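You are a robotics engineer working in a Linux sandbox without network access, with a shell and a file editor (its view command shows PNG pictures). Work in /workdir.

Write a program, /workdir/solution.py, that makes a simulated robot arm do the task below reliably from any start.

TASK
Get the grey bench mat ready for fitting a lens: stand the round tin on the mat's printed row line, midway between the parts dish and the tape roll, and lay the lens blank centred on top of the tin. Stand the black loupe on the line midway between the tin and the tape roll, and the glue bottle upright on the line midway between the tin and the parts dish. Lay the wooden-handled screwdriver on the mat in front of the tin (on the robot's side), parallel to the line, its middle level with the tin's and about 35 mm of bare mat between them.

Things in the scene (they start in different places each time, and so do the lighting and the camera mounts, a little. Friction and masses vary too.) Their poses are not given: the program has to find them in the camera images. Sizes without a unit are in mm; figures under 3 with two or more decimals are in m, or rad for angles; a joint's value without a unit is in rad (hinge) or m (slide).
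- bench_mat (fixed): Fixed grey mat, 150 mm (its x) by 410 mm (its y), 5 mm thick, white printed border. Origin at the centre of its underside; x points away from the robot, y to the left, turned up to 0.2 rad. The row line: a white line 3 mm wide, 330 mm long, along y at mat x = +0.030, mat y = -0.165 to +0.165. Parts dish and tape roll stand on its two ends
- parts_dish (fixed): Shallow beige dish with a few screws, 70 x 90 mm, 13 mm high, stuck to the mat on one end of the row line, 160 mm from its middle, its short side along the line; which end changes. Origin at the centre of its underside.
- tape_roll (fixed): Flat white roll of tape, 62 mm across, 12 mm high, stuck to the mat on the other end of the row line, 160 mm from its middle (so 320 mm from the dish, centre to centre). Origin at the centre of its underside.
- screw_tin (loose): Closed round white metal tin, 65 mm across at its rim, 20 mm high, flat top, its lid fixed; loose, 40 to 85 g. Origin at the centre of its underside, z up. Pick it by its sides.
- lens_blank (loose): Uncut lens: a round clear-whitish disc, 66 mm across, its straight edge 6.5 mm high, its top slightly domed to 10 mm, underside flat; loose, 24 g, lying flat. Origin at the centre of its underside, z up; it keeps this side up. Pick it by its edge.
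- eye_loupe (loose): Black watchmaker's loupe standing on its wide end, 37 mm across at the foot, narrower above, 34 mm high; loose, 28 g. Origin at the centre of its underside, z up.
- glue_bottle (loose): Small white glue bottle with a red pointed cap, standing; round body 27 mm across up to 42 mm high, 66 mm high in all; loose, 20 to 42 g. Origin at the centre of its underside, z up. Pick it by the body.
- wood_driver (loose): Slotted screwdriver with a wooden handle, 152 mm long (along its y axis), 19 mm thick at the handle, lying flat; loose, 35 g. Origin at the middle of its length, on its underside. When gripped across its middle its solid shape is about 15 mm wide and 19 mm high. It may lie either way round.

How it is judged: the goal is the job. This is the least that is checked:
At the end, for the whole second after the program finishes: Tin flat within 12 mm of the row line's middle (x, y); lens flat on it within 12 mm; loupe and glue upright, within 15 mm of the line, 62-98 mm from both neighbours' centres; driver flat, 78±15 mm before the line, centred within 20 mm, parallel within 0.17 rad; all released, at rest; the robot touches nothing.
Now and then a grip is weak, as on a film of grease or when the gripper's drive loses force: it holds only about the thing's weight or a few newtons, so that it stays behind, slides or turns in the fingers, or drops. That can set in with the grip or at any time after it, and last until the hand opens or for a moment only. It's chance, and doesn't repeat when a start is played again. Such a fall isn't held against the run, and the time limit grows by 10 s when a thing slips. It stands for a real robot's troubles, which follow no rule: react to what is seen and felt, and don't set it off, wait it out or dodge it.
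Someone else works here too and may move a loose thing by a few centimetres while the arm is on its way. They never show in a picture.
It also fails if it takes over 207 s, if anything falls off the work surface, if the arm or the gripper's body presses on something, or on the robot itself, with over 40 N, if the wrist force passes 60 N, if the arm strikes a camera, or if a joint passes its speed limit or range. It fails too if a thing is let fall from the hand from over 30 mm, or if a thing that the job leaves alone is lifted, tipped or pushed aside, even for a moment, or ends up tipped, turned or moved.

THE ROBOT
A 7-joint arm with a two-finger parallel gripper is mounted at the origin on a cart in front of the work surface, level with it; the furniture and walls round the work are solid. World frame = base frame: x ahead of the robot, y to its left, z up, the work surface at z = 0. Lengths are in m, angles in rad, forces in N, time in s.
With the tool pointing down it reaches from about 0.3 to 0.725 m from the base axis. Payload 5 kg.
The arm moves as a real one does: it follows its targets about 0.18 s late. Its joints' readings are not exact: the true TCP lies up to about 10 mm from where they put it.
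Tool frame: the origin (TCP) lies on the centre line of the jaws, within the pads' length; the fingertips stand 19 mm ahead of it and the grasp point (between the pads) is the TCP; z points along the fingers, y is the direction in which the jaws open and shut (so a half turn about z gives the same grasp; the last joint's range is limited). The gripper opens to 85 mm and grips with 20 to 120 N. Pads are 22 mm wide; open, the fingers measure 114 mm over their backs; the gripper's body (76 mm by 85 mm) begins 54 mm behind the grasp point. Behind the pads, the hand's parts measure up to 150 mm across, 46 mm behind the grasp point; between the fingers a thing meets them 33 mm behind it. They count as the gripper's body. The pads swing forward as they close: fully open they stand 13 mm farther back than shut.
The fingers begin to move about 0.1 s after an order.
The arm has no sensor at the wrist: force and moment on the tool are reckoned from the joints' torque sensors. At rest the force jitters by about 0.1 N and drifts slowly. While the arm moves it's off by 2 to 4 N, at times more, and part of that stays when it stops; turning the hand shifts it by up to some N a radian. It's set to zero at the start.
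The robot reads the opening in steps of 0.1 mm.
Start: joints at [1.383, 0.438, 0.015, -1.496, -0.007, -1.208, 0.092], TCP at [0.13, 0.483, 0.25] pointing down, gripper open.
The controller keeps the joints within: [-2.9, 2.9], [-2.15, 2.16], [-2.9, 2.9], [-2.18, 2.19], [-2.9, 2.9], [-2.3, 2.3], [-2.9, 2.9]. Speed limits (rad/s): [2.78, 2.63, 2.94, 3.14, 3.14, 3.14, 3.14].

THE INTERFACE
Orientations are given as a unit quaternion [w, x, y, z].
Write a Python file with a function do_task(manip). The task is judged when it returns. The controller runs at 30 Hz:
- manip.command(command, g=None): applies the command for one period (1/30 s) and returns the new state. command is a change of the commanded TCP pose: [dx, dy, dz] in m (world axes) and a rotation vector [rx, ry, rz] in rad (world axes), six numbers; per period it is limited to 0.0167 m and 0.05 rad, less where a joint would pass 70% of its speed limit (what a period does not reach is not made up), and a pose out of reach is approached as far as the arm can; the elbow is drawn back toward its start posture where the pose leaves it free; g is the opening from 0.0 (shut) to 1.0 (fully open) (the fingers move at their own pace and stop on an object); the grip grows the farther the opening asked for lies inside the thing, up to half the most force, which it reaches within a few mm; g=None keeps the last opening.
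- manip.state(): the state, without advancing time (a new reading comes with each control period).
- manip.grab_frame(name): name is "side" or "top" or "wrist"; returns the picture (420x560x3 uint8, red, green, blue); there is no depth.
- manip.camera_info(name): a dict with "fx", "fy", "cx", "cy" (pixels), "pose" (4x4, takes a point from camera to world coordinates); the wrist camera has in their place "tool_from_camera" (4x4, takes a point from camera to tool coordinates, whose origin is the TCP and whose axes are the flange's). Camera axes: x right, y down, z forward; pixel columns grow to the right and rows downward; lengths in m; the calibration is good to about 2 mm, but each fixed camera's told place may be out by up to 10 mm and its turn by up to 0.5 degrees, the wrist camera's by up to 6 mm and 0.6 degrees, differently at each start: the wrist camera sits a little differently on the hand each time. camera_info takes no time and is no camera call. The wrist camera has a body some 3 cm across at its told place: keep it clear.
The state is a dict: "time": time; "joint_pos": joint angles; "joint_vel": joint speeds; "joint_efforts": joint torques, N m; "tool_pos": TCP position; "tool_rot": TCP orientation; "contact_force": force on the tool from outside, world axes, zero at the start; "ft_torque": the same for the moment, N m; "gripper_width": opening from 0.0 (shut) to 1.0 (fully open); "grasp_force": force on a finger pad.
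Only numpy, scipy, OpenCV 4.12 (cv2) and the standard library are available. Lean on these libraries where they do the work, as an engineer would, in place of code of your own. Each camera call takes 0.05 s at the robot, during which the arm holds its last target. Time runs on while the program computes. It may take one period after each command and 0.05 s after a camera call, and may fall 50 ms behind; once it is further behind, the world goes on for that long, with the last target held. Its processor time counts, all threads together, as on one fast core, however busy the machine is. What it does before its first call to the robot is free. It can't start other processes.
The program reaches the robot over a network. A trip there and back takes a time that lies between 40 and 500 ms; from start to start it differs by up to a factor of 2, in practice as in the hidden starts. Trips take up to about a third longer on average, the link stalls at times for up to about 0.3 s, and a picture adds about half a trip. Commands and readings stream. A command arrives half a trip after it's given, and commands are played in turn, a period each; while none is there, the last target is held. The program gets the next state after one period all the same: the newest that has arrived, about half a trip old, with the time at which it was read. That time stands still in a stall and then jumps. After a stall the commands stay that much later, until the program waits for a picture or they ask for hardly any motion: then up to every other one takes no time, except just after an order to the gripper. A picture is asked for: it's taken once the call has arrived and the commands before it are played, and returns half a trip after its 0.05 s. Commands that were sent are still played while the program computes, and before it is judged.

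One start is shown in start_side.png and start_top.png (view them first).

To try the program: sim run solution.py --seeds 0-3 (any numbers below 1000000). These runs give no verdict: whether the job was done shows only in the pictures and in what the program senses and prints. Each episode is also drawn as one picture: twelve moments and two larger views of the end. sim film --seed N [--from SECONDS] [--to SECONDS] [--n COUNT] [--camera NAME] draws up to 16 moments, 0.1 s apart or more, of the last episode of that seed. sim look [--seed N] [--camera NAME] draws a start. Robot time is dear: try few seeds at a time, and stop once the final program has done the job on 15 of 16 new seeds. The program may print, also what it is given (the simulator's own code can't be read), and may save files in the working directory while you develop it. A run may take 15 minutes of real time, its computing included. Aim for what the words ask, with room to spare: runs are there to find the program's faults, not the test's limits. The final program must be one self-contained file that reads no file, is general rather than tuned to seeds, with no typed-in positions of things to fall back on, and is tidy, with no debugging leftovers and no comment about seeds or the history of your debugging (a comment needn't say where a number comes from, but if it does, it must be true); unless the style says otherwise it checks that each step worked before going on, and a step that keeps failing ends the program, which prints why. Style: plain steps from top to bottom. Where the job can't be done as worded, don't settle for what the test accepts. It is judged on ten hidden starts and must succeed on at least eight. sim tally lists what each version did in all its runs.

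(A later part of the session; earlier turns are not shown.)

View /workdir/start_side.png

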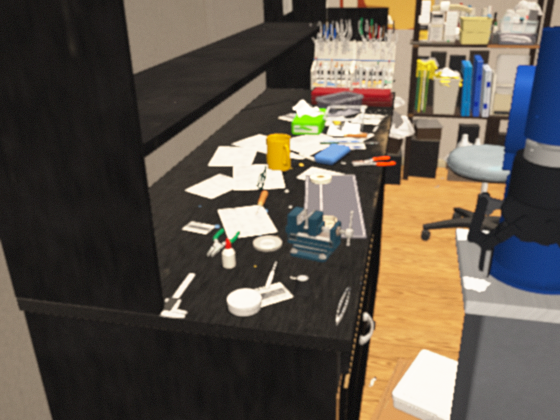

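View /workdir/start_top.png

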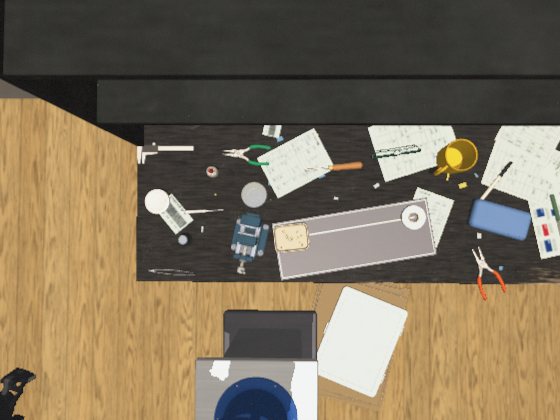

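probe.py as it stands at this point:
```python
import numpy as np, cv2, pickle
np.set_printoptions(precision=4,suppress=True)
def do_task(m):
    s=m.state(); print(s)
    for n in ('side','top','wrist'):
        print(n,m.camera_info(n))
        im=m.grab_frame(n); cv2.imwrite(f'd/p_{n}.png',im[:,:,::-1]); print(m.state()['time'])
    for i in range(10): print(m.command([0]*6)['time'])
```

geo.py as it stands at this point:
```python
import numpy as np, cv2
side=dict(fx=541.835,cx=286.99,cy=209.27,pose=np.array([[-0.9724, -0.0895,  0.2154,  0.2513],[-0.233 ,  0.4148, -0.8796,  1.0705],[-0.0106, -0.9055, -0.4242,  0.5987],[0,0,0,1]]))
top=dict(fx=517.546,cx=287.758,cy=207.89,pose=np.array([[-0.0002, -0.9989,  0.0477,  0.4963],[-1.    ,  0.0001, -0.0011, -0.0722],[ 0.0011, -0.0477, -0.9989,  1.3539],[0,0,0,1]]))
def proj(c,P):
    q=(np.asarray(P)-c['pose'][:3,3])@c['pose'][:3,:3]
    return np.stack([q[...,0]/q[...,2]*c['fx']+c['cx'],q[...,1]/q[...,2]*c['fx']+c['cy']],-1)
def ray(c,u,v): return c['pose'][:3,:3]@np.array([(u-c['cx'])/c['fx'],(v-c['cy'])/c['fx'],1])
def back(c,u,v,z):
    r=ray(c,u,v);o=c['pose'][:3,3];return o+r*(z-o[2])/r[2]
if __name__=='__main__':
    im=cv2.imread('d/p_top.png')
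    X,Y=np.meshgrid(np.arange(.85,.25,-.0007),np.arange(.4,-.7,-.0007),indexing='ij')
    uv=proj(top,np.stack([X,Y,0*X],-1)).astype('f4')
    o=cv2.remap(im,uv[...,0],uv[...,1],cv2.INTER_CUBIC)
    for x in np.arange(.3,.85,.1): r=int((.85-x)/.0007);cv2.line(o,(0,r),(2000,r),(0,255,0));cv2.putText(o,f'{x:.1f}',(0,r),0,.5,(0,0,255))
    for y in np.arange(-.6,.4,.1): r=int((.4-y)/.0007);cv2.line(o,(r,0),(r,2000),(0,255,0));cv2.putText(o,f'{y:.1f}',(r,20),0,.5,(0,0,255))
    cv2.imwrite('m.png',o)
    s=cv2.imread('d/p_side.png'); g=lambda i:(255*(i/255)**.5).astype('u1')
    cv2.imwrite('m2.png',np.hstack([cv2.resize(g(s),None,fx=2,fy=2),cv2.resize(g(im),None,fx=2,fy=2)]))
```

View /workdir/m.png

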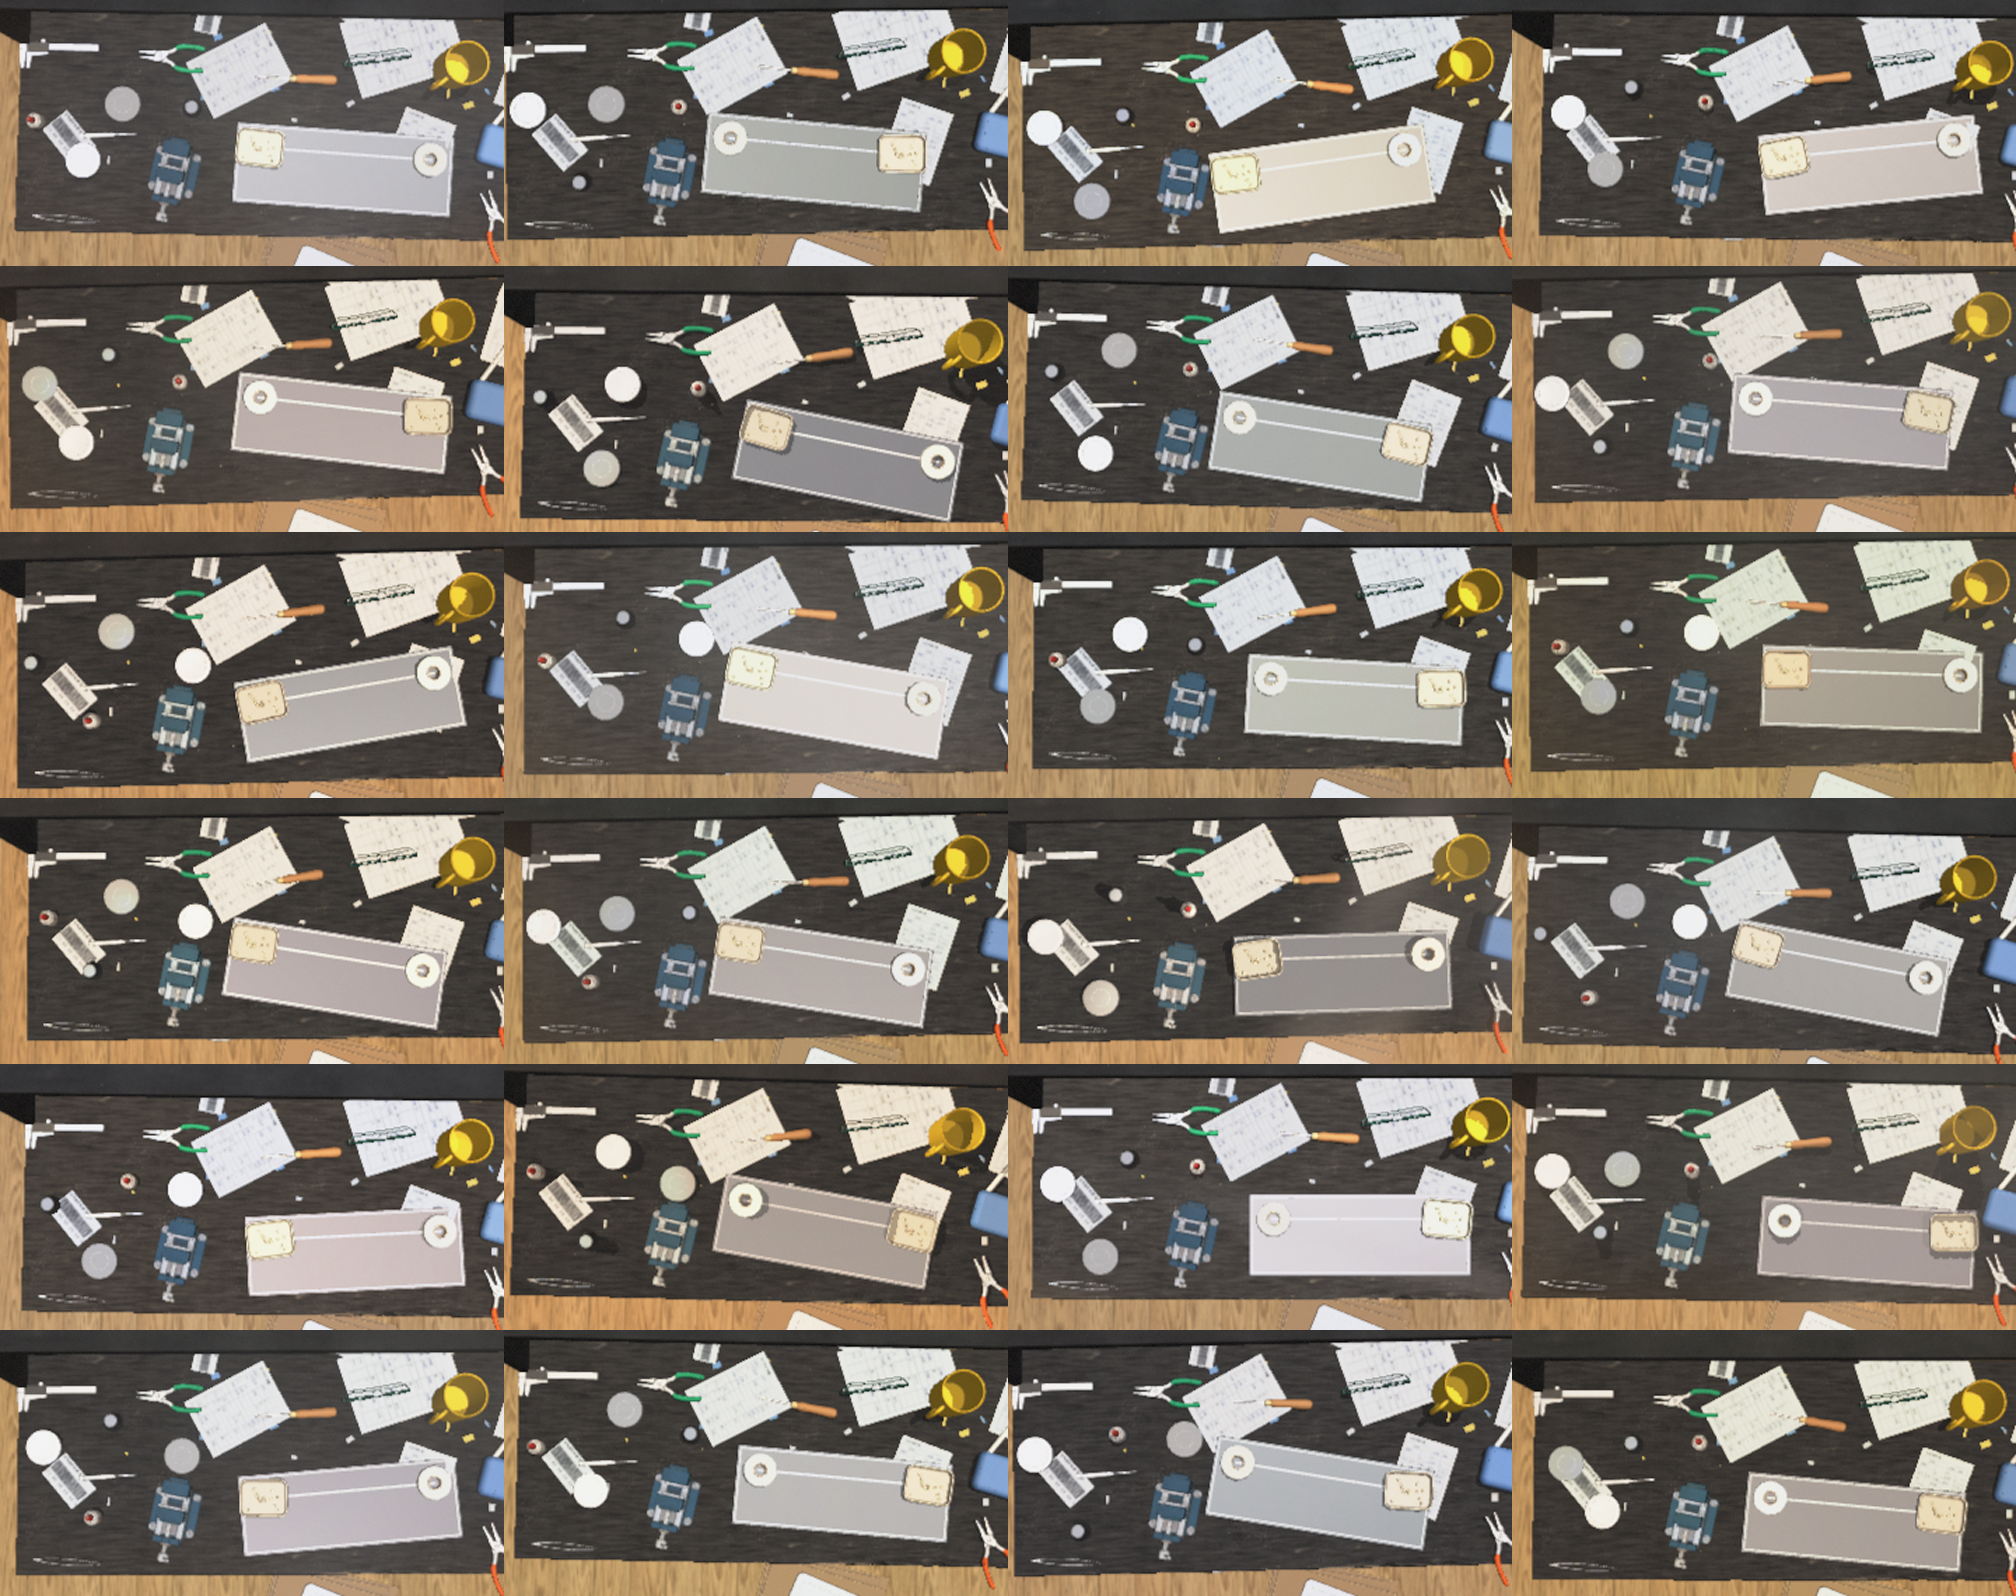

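```bash
cd /workdir; cat > plib.py <<'E'
import numpy as np, cv2, pickle
from scipy.spatial.transform import Rotation as Rot
np.set_printoptions(precision=4,suppress=True,linewidth=150)
def down(yaw): return Rot.from_euler('z',yaw)*Rot.from_euler('x',np.pi)
def rot(s): return Rot.from_quat(s['tool_rot'],scalar_first=True)
class A:
    def __init__(s,m):
        s.m=m; s.s=m.state(); s.p=s.s['tool_pos'].copy(); s.R=rot(s.s); s.log=[]; s.shots=[]; s.tag=''
        s.info={n:m.camera_info(n) for n in ('side','top','wrist')}
    def step(s,p=None,R=None,g=None):
        p=s.p if p is None else p; R=s.R if R is None else R
        s.s=s.m.command(np.r_[p-s.p,(R*s.R.inv()).as_rotvec()],g); s.p=np.array(p);s.R=R
        s.log.append(dict(s.s,cmd=s.p,tag=s.tag))
    def wait(s,t,g=None):
        for i in range(int(t*30)): s.step(g=g)
    def move(s,p,R=None,v=.25,w=.9):
        R=s.R if R is None else R
        p0,R0=s.p,s.R; d=np.array(p)-p0; rv=(R*R0.inv()).as_rotvec()
        T=max(1.5*np.linalg.norm(d)/v,1.5*np.linalg.norm(rv)/w,.4); n=int(T*30)
        for i in range(1,n+1):
            u=i/n; u=u*u*(3-2*u); s.step(p0+d*u,Rot.from_rotvec(rv*u)*R0)
    def shot(s,name,cams=('wrist',)):
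        s.wait(.6)
        for c in cams:
            im=s.m.grab_frame(c); s.step(); s.shots.append(dict(name=name,cam=c,im=im,st=s.s,cmd=s.p))
        print(name,round(s.s['time'],2),s.s['tool_pos']-s.p,(rot(s.s)*s.R.inv()).as_rotvec(),s.s['contact_force'],s.s['joint_pos'])
    def save(s,f): pickle.dump(dict(info=s.info,log=s.log,shots=s.shots),open(f,'wb'))
E
cat plib.py > probe.py; cat >> probe.py <<'E'
def do_task(m):
    a=A(m); a.shot('start',('top','side','wrist'))
    a.move([.48,.16,.22],down(0)); a.shot('survey',('wrist','side','top'))
    a.move([.44,.19,.12]); a.shot('lens')
    for y in (-np.pi/2,0,np.pi/2):
        a.move(a.p,down(y)); a.shot('lens%.1f'%y)
    a.move([.575,.265,.12],down(np.pi/2)); a.shot('tin',('wrist','side'))
    a.move([.60,.14,.12],down(0)); a.shot('loupe',('wrist','side','top'))
    a.move([.59,.02,.13],down(0)); a.shot('glue',('wrist','side'))
    a.move([.60,-.21,.13],down(-np.pi/2)); a.shot('driver',('wrist','side','top'))
    a.move([.53,-.2,.13],down(-np.pi/2-.19)); a.shot('mat1')
    a.move([.49,-.43,.13]); a.shot('mat2')
    a.move([.5,-.31,.25],down(-.19)); a.shot('mat',('wrist','side'))
    a.move([.47,-.31,.05]); a.shot('low')
    for g in (.75,.5,.25,0):
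        a.tag='g';a.wait(.5,g); a.shot('g%.2f'%g)
    a.move([.47,-.31,.038]);a.wait(.6); f0=a.s['contact_force'][2]; a.tag='touch'
    for i in range(300):
        a.step(a.p-[0,0,.004/30])
        if a.s['contact_force'][2]-f0>6: break
    a.wait(1); a.shot('touch'); a.move(a.p+[0,0,.02]); a.shot('up')
    a.save('d/probe0.pk')
E
sim run probe.py --seeds 0
cat > sheet.py <<'E'
import pickle,sys,cv2,numpy as np
def sheet(I,f='m.png',n=4):
    I=list(I)
    while len(I)%n: I.append(I[0]*0)
    cv2.imwrite(f,np.vstack([np.hstack(I[i:i+n]) for i in range(0,len(I),n)]))
if __name__=='__main__':
    D=pickle.load(open(sys.argv[1],'rb'))
    sheet([cv2.putText(s['im'][:,:,::-1].copy(),s['name'],(5,20),0,.7,(0,255,0),2) for s in D['shots'] if s['cam'] in sys.argv[2].split(',')],sys.argv[3])
E
python3 sheet.py d/probe0.pk wrist m.png; python3 sheet.py d/probe0.pk side,top m2.png
```

View /workdir/m.png

View /workdir/m2.png

```text
seed 0: ran (60.18 s)
  peaks (forces smoothed over 0.04 s; joint_speed as a share of its limit): {'wrist_N': 45.91, 'joint_speed': 0.29}
  printed:
    start 1.87 [0. 0. 0.] [ 0. -0. -0.] [0.1462 0.012  0.0107] [ 1.3833  0.4381  0.0151 -1.4968 -0.0067 -1.208   0.0917]
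    survey 6.8 [ 0.0004 -0.      0.0011] [ 0.     -0.0022 -0.0007] [ 2.2075 -2.6462 -1.0382] [ 0.5176  0.5335 -0.1715 -1.4659  0.0945 -1.1483  0.332 ]
    lens 8.57 [-0.0004  0.0013  0.0003] [ 0.0007 -0.0006  0.001 ] [ 2.8364 -3.2801  0.1682] [ 0.5838  0.5979 -0.123  -1.6952  0.0923 -0.8532  0.4207]
    lens-1.6 12.27 [-0.0013  0.0002  0.0006] [-0.0018  0.0044  0.0002] [-1.117  -7.1579 -0.7456] [ 0.6706  0.6491 -0.2607 -1.6437  0.204  -0.8804  1.9005]
    lens0.0 15.95 [0.0003 0.0005 0.0006] [ 0.0003 -0.0026  0.0006] [ 2.5082 -2.3068 -0.3599] [ 0.4367  0.5359  0.0859 -1.7717 -0.0605 -0.8342  0.5511]
    lens1.6 19.68 [0.0009 0.0001 0.0034] [ 0.0018 -0.0045 -0.0003] [-1.4858  1.0373  0.3628] [ 0.3595  0.5066  0.1891 -1.8074 -0.1244 -0.8342 -0.9614]
    tin 22.15 [-0.0001  0.0005  0.0003] [0.0018 0.0007 0.0002] [-1.2392  0.7748 -0.0353] [ 0.3756  0.8142  0.2341 -1.2176 -0.1855 -1.13   -0.9528]
    loupe 26.92 [ 0.0003 -0.      0.0006] [-0.0002 -0.0015 -0.0006] [ 2.3932 -4.2358 -0.8848] [ 0.3079  0.8364 -0.0177 -1.201   0.0141 -1.1029  0.2907]
    glue 29.48 [0.     0.0001 0.0005] [-0.0006 -0.001  -0.0001] [ 3.62   -2.7226 -0.6532] [ 0.1005  0.759   0.0115 -1.3171 -0.0098 -1.0646  0.1141]
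    driver 34.25 [ 0.0003 -0.0001  0.0011] [-0.0026 -0.0005 -0.0001] [-1.0171 -8.0383 -0.2281] [-0.2487  0.8785 -0.0414 -1.0878  0.032  -1.1747  1.2839]
    mat1 35.7 [0.0005 0.0012 0.0002] [-0.0001  0.0002  0.0006] [-1.9226 -7.596  -0.1421] [-0.2333  0.7392 -0.0857 -1.3782  0.0672 -1.0272  1.4291]
    mat2 38.23 [ 0.001  -0.0002  0.0002] [-0.0016 -0.0009  0.0006] [-1.4834 -8.3152 -0.1686] [-0.6966  0.8842  0.0925 -1.0542 -0.0773 -1.2045  1.1504]
    mat 42.41 [0.0003 0.0003 0.0007] [-0.0001 -0.0019  0.0001] [ 3.0241 -4.4348 -0.7111] [-0.6428  0.5824  0.2795 -1.2424 -0.156  -1.3358 -0.1808]
    low 44.74 [-0.0019  0.0014 -0.0006] [0.0015 0.0025 0.0002] [ 2.1278 -4.1295 -0.2492] [-0.5802  0.7886  0.1176 -1.5337 -0.113  -0.8288 -0.2301]
    g0.75 46.43 [0.0006 0.     0.0005] [-0.0011 -0.0026 -0.0001] [ 2.1122 -3.9396 -0.4854] [-0.5639  0.7948  0.0921 -1.5193 -0.0888 -0.8288 -0.2489]
    g0.50 48.01 [-0.0002  0.0004  0.0005] [-0.     -0.0004 -0.0001] [ 3.2146 -3.6814  0.4775] [-0.5536  0.799   0.0757 -1.5125 -0.0731 -0.8325 -0.2609]
    g0.25 49.59 [0.0003 0.0002 0.0009] [-0.0007 -0.0019 -0.0001] [ 2.9999 -3.5041 -0.0652] [-0.5468  0.8011  0.0649 -1.508  -0.0627 -0.8325 -0.2689]
    g0.00 51.23 [0.0004 0.0002 0.0003] [-0.0005 -0.0018 -0.    ] [ 2.6798 -4.0026 -0.2853] [-0.5423  0.8041  0.0579 -1.5047 -0.0558 -0.8325 -0.2741]
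    touch 57.11 [-0.0002  0.0004  0.0022] [-0.0009 -0.001   0.0003] [ 0.7079  3.8206 45.2652] [-0.5328  0.8422  0.0428 -1.5084 -0.0453 -0.7906 -0.2822]
    up 58.6 [0.0001 0.0001 0.0003] [-0.001  -0.0007 -0.    ] [ 2.6534 -3.2458 -0.3579] [-0.5328  0.8134  0.0427 -1.5002 -0.0428 -0.8278 -0.284 ]
seed 0 drawn, picture: /workdir/pics/film_2_0.png
1 run
```

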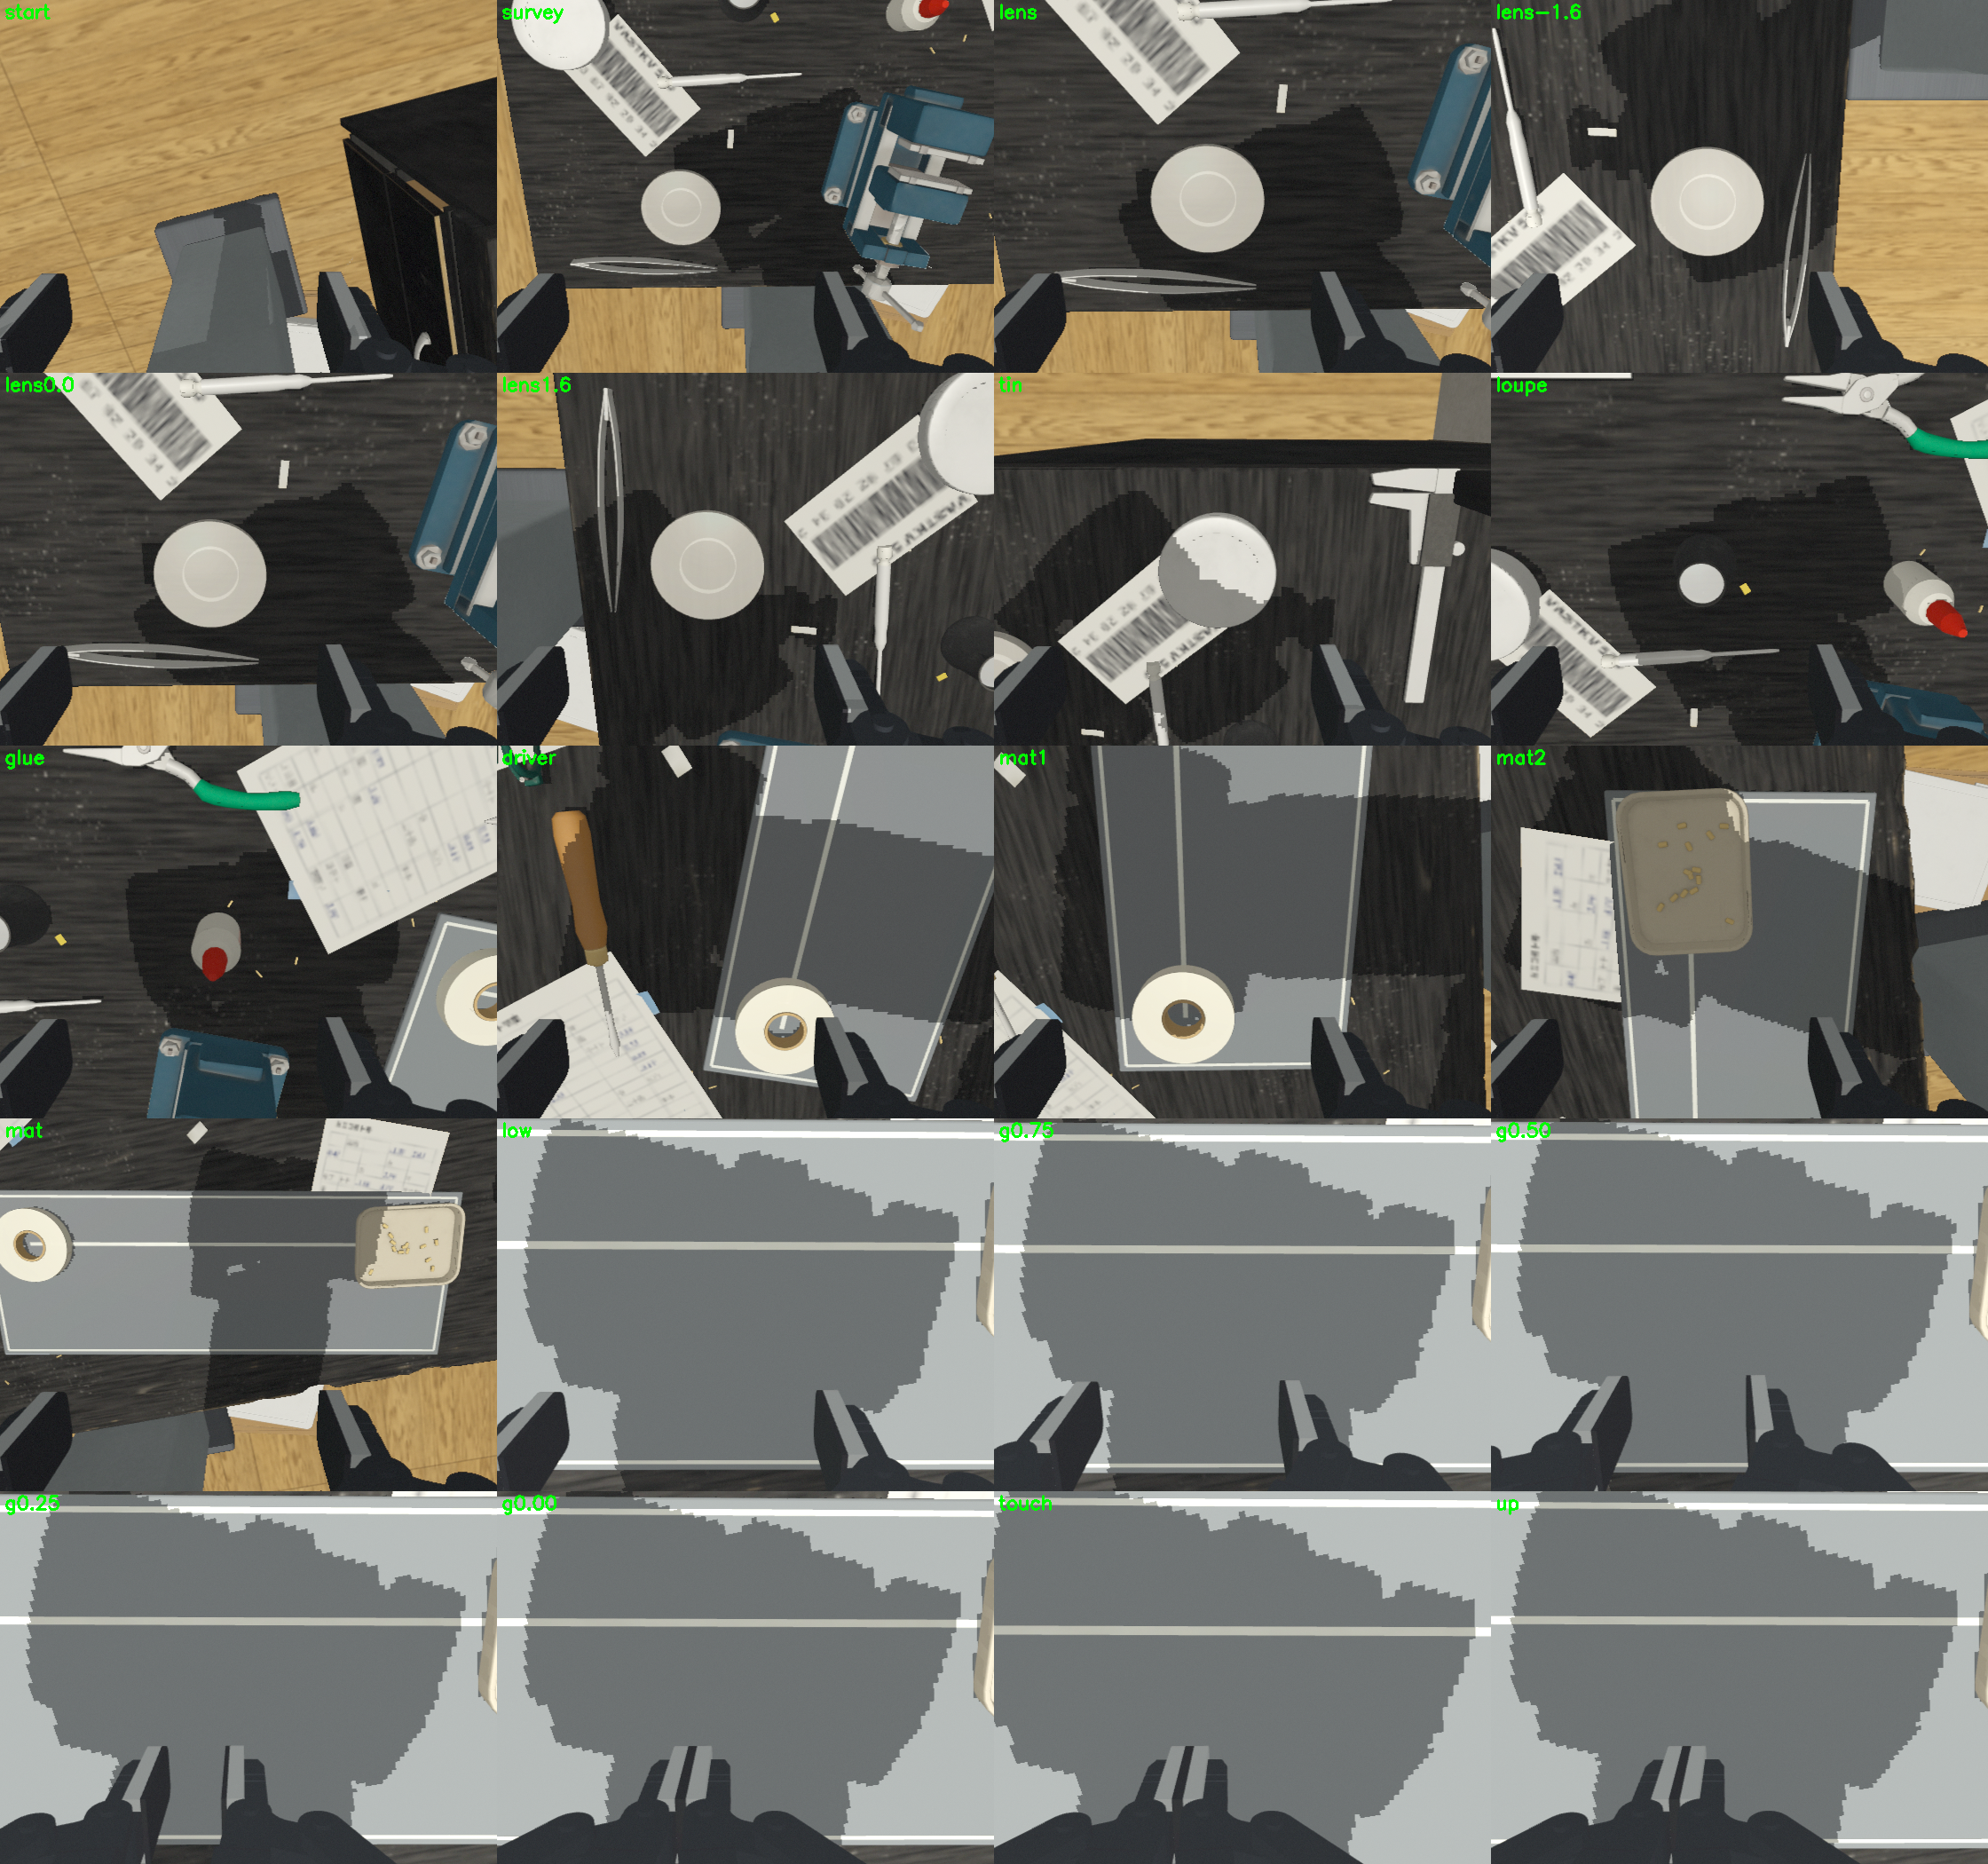

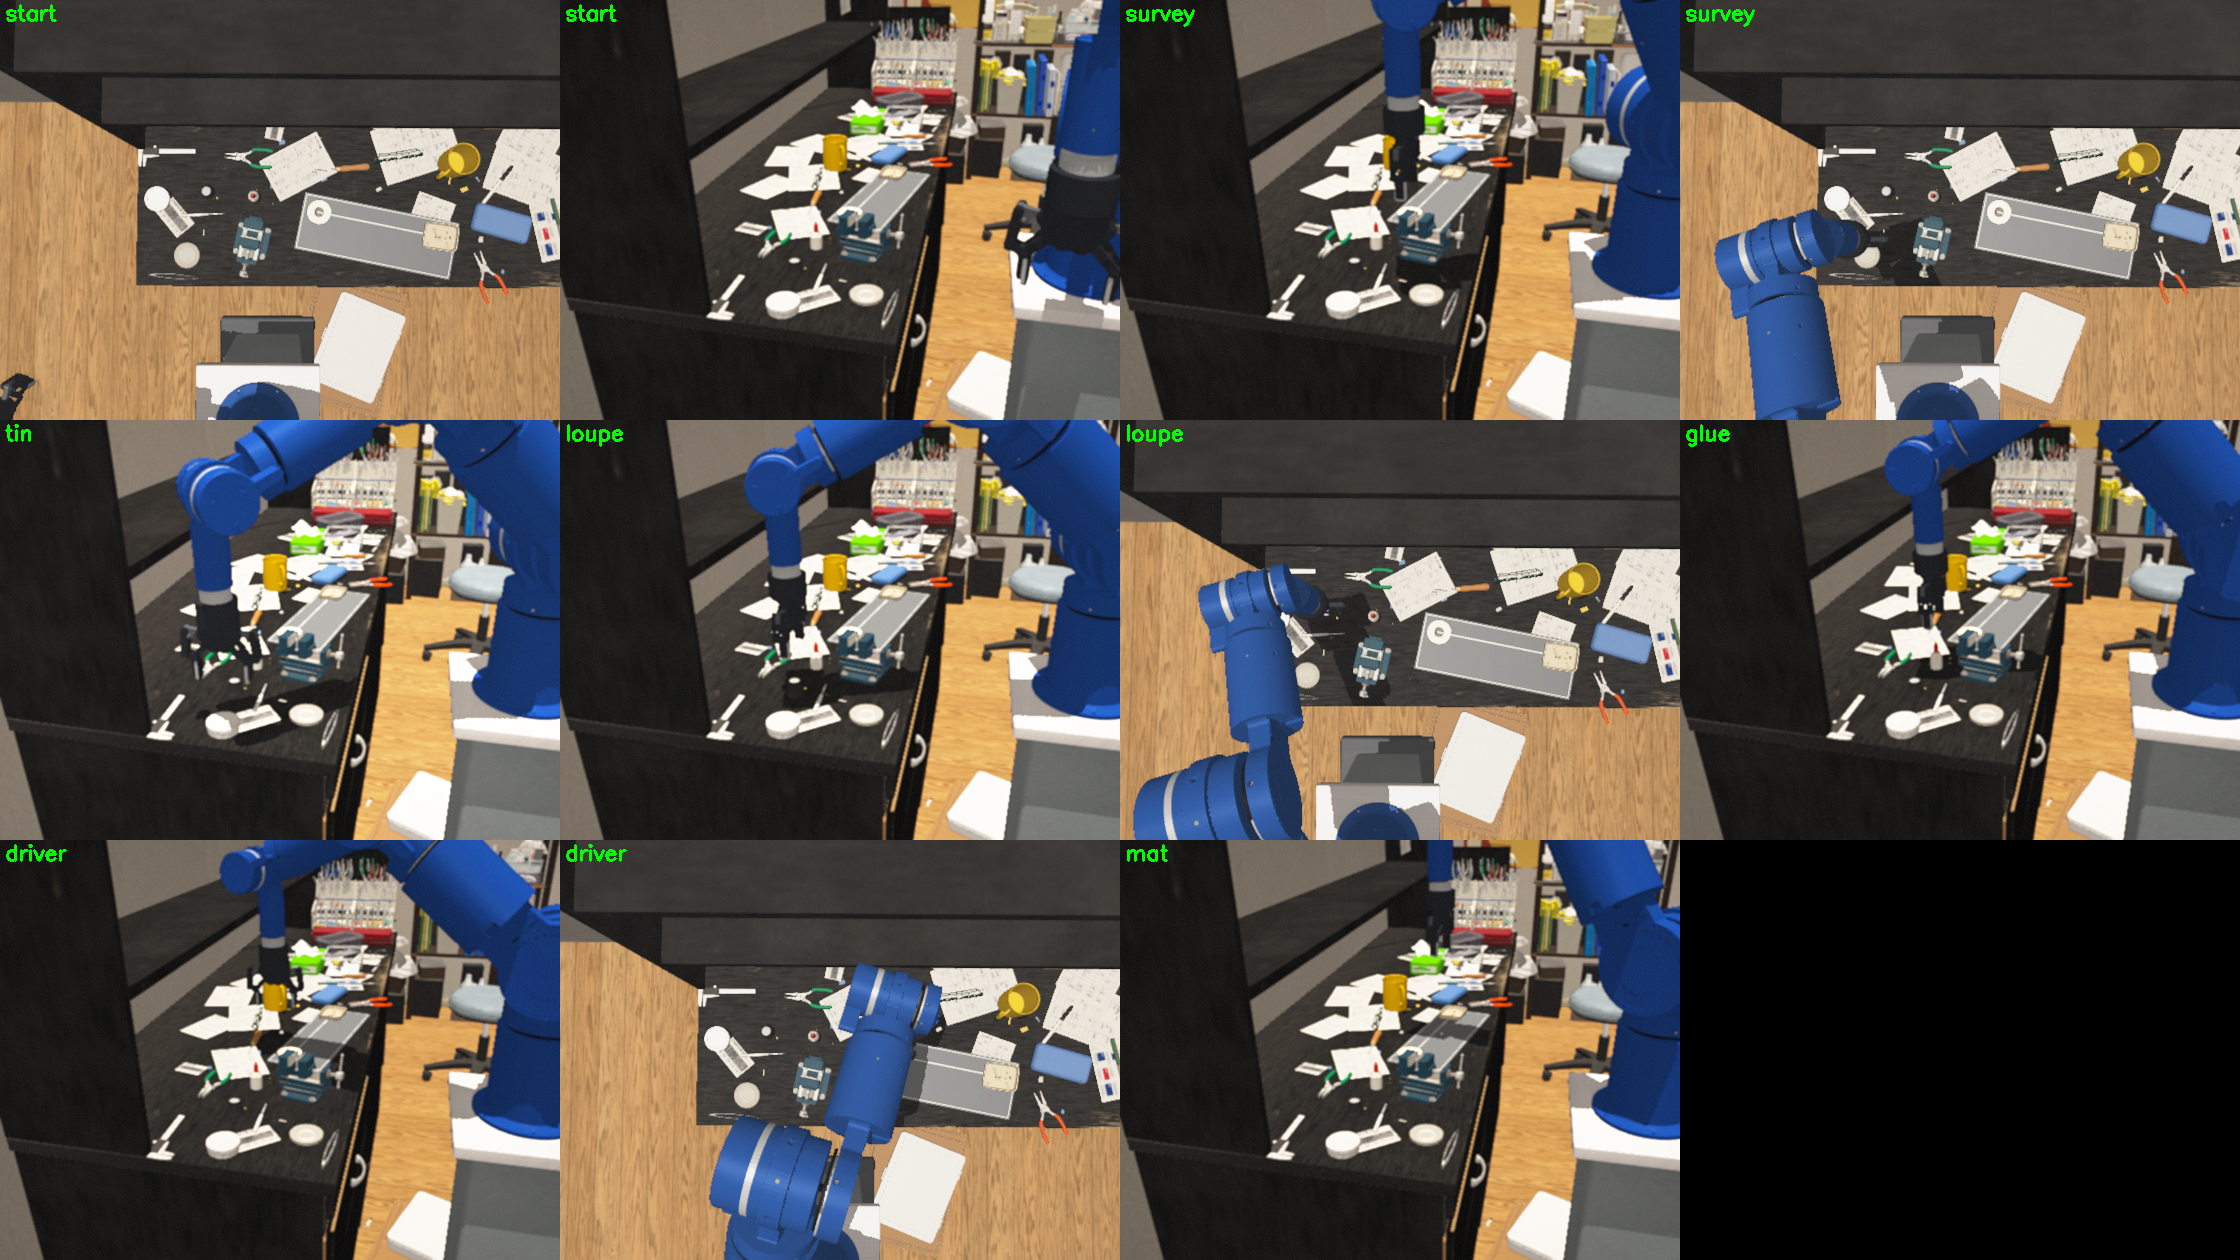

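```bash
cd /workdir; cat > an.py <<'E'
from plib import *
from geo import *
from scipy.optimize import least_squares
D=pickle.load(open('d/probe0.pk','rb')); L=D['log']
T=[l for l in L if l['tag']=='touch']
for l in T[70:135:1]: print(round(l['time'],3),round(l['cmd'][2]*1e3,2),round(l['tool_pos'][2]*1e3,2),l['contact_force'],l['grasp_force'])
print([(round(l['time'],2),round(l['gripper_width'],3)) for l in L if l['tag']=='g'][:22])
def fk(q,p):
    R=np.eye(3);o=np.zeros(3);ax='zyzyzyz';sg=[1,1,1,-1,1,-1,1];out=[]
    for i in range(7):
        o=o+R@p[3*i:3*i+3]; R=R@Rot.from_euler(ax[i],sg[i]*q[i]).as_matrix(); out.append(o)
    return o,R,out
S=L[::15]
def ex(x):
    p=np.zeros(21);p[[5,4,11,10,9,17,16,15,20,19,18]]=x;return p
r=least_squares(lambda x:np.r_[np.concatenate([fk(l['joint_pos'],ex(x))[0]-l['tool_pos'] for l in S]),1e-4*x],np.zeros(11))
print(ex(r.x).reshape(7,3),np.abs(r.fun).max())
for l in S[::20]: print((Rot.from_matrix(fk(l['joint_pos'],ex(r.x))[1]).inv()*rot(l)).as_rotvec())
# shelf
side=D['info']['side'];top=D['info']['top']
def tri(a,b):
    A=np.c_[ray(side,*a),-ray(top,*b)];t=np.linalg.lstsq(A,top['pose'][:3,3]-side['pose'][:3,3],rcond=None)[0]
    return side['pose'][:3,3]+t[0]*ray(side,*a),top['pose'][:3,3]+t[1]*ray(top,*b)
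def line(a,b):
    o1,o2=side['pose'][:3,3],top['pose'][:3,3]
    n1=np.cross(ray(side,*a),[0,1,0]);n2=np.cross(ray(top,*b),[0,1,0])
    return np.linalg.solve([n1[[0,2]],n2[[0,2]]],[n1@o1,n2@o2])
print('shelf',line((130,146),(280,125.5)),line((250,66),(280,125.5)))
print(back(side,150,313,0))
print('vise',tri((308,218),(251,252)),tri((287,216),(254,228)))
E
python3 an.py; python3 -c "
import pickle,cv2,numpy as np
D=pickle.load(open('d/probe0.pk','rb'));S={(s['name'],s['cam']):s['im'][:,:,::-1] for s in D['shots']}
z=lambda i:cv2.resize(i,None,fx=4,fy=4,interpolation=cv2.INTER_NEAREST)
cv2.imwrite('m.png',np.vstack([z(S[n,'wrist'][270:420,0:460]) for n in ('low','g0.00')]))"
```

View /workdir/m.png

```text
54.6 28.53 30.67 [ 2.7703 -3.6125  0.6762] 0.0
54.642 28.4 30.51 [ 2.8951 -3.7086  0.9139] 0.0
54.675 28.27 30.38 [ 2.9002 -3.763   0.8532] 0.0
54.683 28.13 30.35 [ 2.9512 -3.6197  0.734 ] 0.0
54.717 28.0 30.23 [ 2.807  -3.6056  0.7783] 0.0
54.758 27.87 30.07 [ 2.7544 -3.4916  0.7878] 0.0
54.8 27.73 29.9 [ 2.5557 -3.5329  0.8075] 0.0
54.825 27.6 29.81 [ 2.5741 -3.6252  0.7461] 0.0
54.85 27.47 29.71 [ 2.6928 -3.6033  0.7158] 0.0
54.883 27.33 29.58 [ 2.3799 -3.2922  0.8104] 0.0
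54.917 27.2 29.45 [ 2.1799 -3.1091  0.6757] 0.0
54.958 27.07 29.29 [ 2.0381 -3.0514  0.4877] 0.02692476934271326
54.983 26.93 29.22 [ 1.7716 -2.5152  4.1302] 1.97362644597888
55.017 26.8 29.15 [ 1.8906 -1.6942 10.5342] 5.263906577602029
55.067 26.8 29.13 [ 1.8472 -0.5428 14.721 ] 7.287710336968303
55.1 26.8 29.13 [ 1.379  -0.2936 14.8872] 7.392646847292781
55.125 26.8 29.12 [ 1.0602 -0.0866 15.6311] 7.733280616812408
55.158 26.8 29.1 [ 0.9115  0.4048 17.9681] 8.962386790663004
55.2 26.8 29.08 [ 0.6848  1.3687 22.6626] 11.304814042523503
55.233 26.8 29.06 [ 0.5549  2.1603 26.2243] 13.102863477542996
55.267 26.8 29.05 [ 0.3501  2.8436 29.1015] 14.518198370933533
55.292 26.8 29.04 [ 0.189   3.2998 30.7616] 15.417894897982478
55.333 26.8 29.03 [-0.0344  4.0479 34.0766] 16.9606923032552
55.367 26.8 29.01 [-0.251   4.7021 36.8804] 18.37585536763072
55.392 26.8 29.0 [-1.2476  3.0072 39.3519] 19.611179307103157
55.433 26.8 28.99 [-0.5001  4.5222 41.1878] 20.667935516685247
55.467 26.8 28.99 [-0.2604  5.0079 41.9051] 20.955712739378214
55.5 26.8 28.99 [-0.541   4.8014 42.0991] 21.046793460845947
55.542 26.8 28.99 [-0.7345  4.7247 42.4017] 21.169805601239204
55.575 26.8 28.99 [-0.8063  4.6722 42.6062] 21.37096021324396
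55.6 26.8 28.99 [-0.766   4.6829 42.8985] 21.501052379608154
55.633 26.8 28.99 [-0.7496  4.6765 43.1974] 21.605465579777956
55.667 26.8 28.98 [-0.6858  4.6822 43.2904] 21.640261877328157
55.7 26.8 28.98 [-0.669   4.6743 43.3286] 21.64927627891302
55.733 26.8 28.98 [-0.6498  4.6095 43.2567] 21.678067948669195
55.767 26.8 28.98 [-0.6273  4.6142 43.4147] 21.72261832281947
55.808 26.8 28.99 [-0.5589  4.5845 43.5709] 21.784337293356657
55.825 26.8 28.98 [-0.5054  4.5487 43.5329] 21.803715024143457
55.858 26.8 28.98 [-0.4966  4.5482 43.6863] 21.83445928618312
55.9 26.8 28.98 [-0.4487  4.5989 43.6785] 21.865334305912256
55.917 26.8 28.98 [-0.4357  4.5636 43.6677] 21.87812341377139
55.95 26.8 28.98 [-0.408   4.5001 43.7788] 21.906703524291515
56.0 26.8 28.98 [-0.2942  4.4514 43.9119] 21.952495202422142
56.042 26.8 28.98 [-0.2388  4.4361 43.9755] 21.988273467868567
56.067 26.8 28.98 [-0.2878  4.4027 43.9657] 22.01020633801818
56.1 26.8 28.98 [-0.2122  4.4254 44.0123] 22.035230342298746
56.125 26.8 28.97 [-0.1758  4.3651 44.0477] 22.054762579500675
56.158 26.8 28.97 [-0.1273  4.3343 44.1141] 22.079916279762983
56.175 26.8 28.98 [-0.116   4.2965 44.1559] 22.092349883168936
56.208 26.8 28.98 [-0.0873  4.2597 44.0428] 22.117602210491896
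56.267 26.8 28.98 [ 0.0036  4.2361 44.1984] 22.16131081804633
56.283 26.8 28.98 [-0.0594  4.2364 44.1746] 22.17340612784028
56.317 26.8 28.98 [ 0.0163  4.2189 44.2272] 22.197719737887383
56.358 26.8 28.98 [ 0.0892  4.1832 44.2943] 22.227596025913954
56.4 26.8 28.98 [ 0.12    4.1639 44.3229] 22.254434544593096
56.433 26.8 28.98 [ 0.1903  4.1377 44.4434] 22.274330276995897
56.467 26.8 28.97 [ 0.1952  4.0625 44.5063] 22.295511681586504
56.483 26.8 28.97 [ 0.2437  4.0436 44.5796] 22.30929460376501
56.517 26.8 28.98 [ 0.3107  4.0873 44.5515] 22.33474776148796
56.567 26.8 28.98 [ 0.353   4.0609 44.7239] 22.369319312274456
56.592 26.8 28.98 [ 0.4109  4.0547 44.718 ] 22.384019773453474
56.642 26.8 28.98 [ 0.4507  4.0136 44.7451] 22.41564754396677
57.108 26.8 28.98 [ 0.7079  3.8206 45.2652] 22.638427410274744
57.15 27.19 28.98 [ 0.7095  3.8526 45.3129] 22.640285957604647
57.192 28.28 28.97 [ 0.6857  3.8516 45.3299] 22.63797741383314
[(44.77, 1.0), (44.84, 1.0), (44.86, 1.0), (44.89, 1.0), (44.93, 1.0), (44.94, 1.0), (44.97, 1.0), (45.03, 1.0), (45.07, 1.0), (45.11, 1.0), (45.14, 1.0), (45.17, 0.972), (45.19, 0.935), (45.23, 0.884), (45.27, 0.817), (45.29, 0.775), (45.31, 0.759), (45.34, 0.751), (45.4, 0.75), (45.43, 0.75), (45.46, 0.75), (45.49, 0.75)]
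[[ 0.      0.      0.    ]
 [ 0.      0.0998  0.331 ]
 [ 0.      0.      0.    ]
 [-0.     -0.0827  0.4201]
 [ 0.      0.      0.    ]
 [ 0.     -0.0299  0.3407]
 [-0.     -0.0299  0.3398]] 4.2013999365484666e-05
[0.     0.     3.1411]
[-0.      0.      3.1411]
[-0.      0.      3.1411]
[-0.      0.      3.1411]
[0.     0.     3.1411]
shelf [0.7138 0.3113] [0.7117 0.3213]
[0.6983 0.3245 0.    ]
vise (array([0.4614, 0.0196, 0.0753]), array([0.4487, 0.0169, 0.0756])) (array([0.5111, 0.0107, 0.0709]), array([0.5078, 0.01  , 0.0708]))
```

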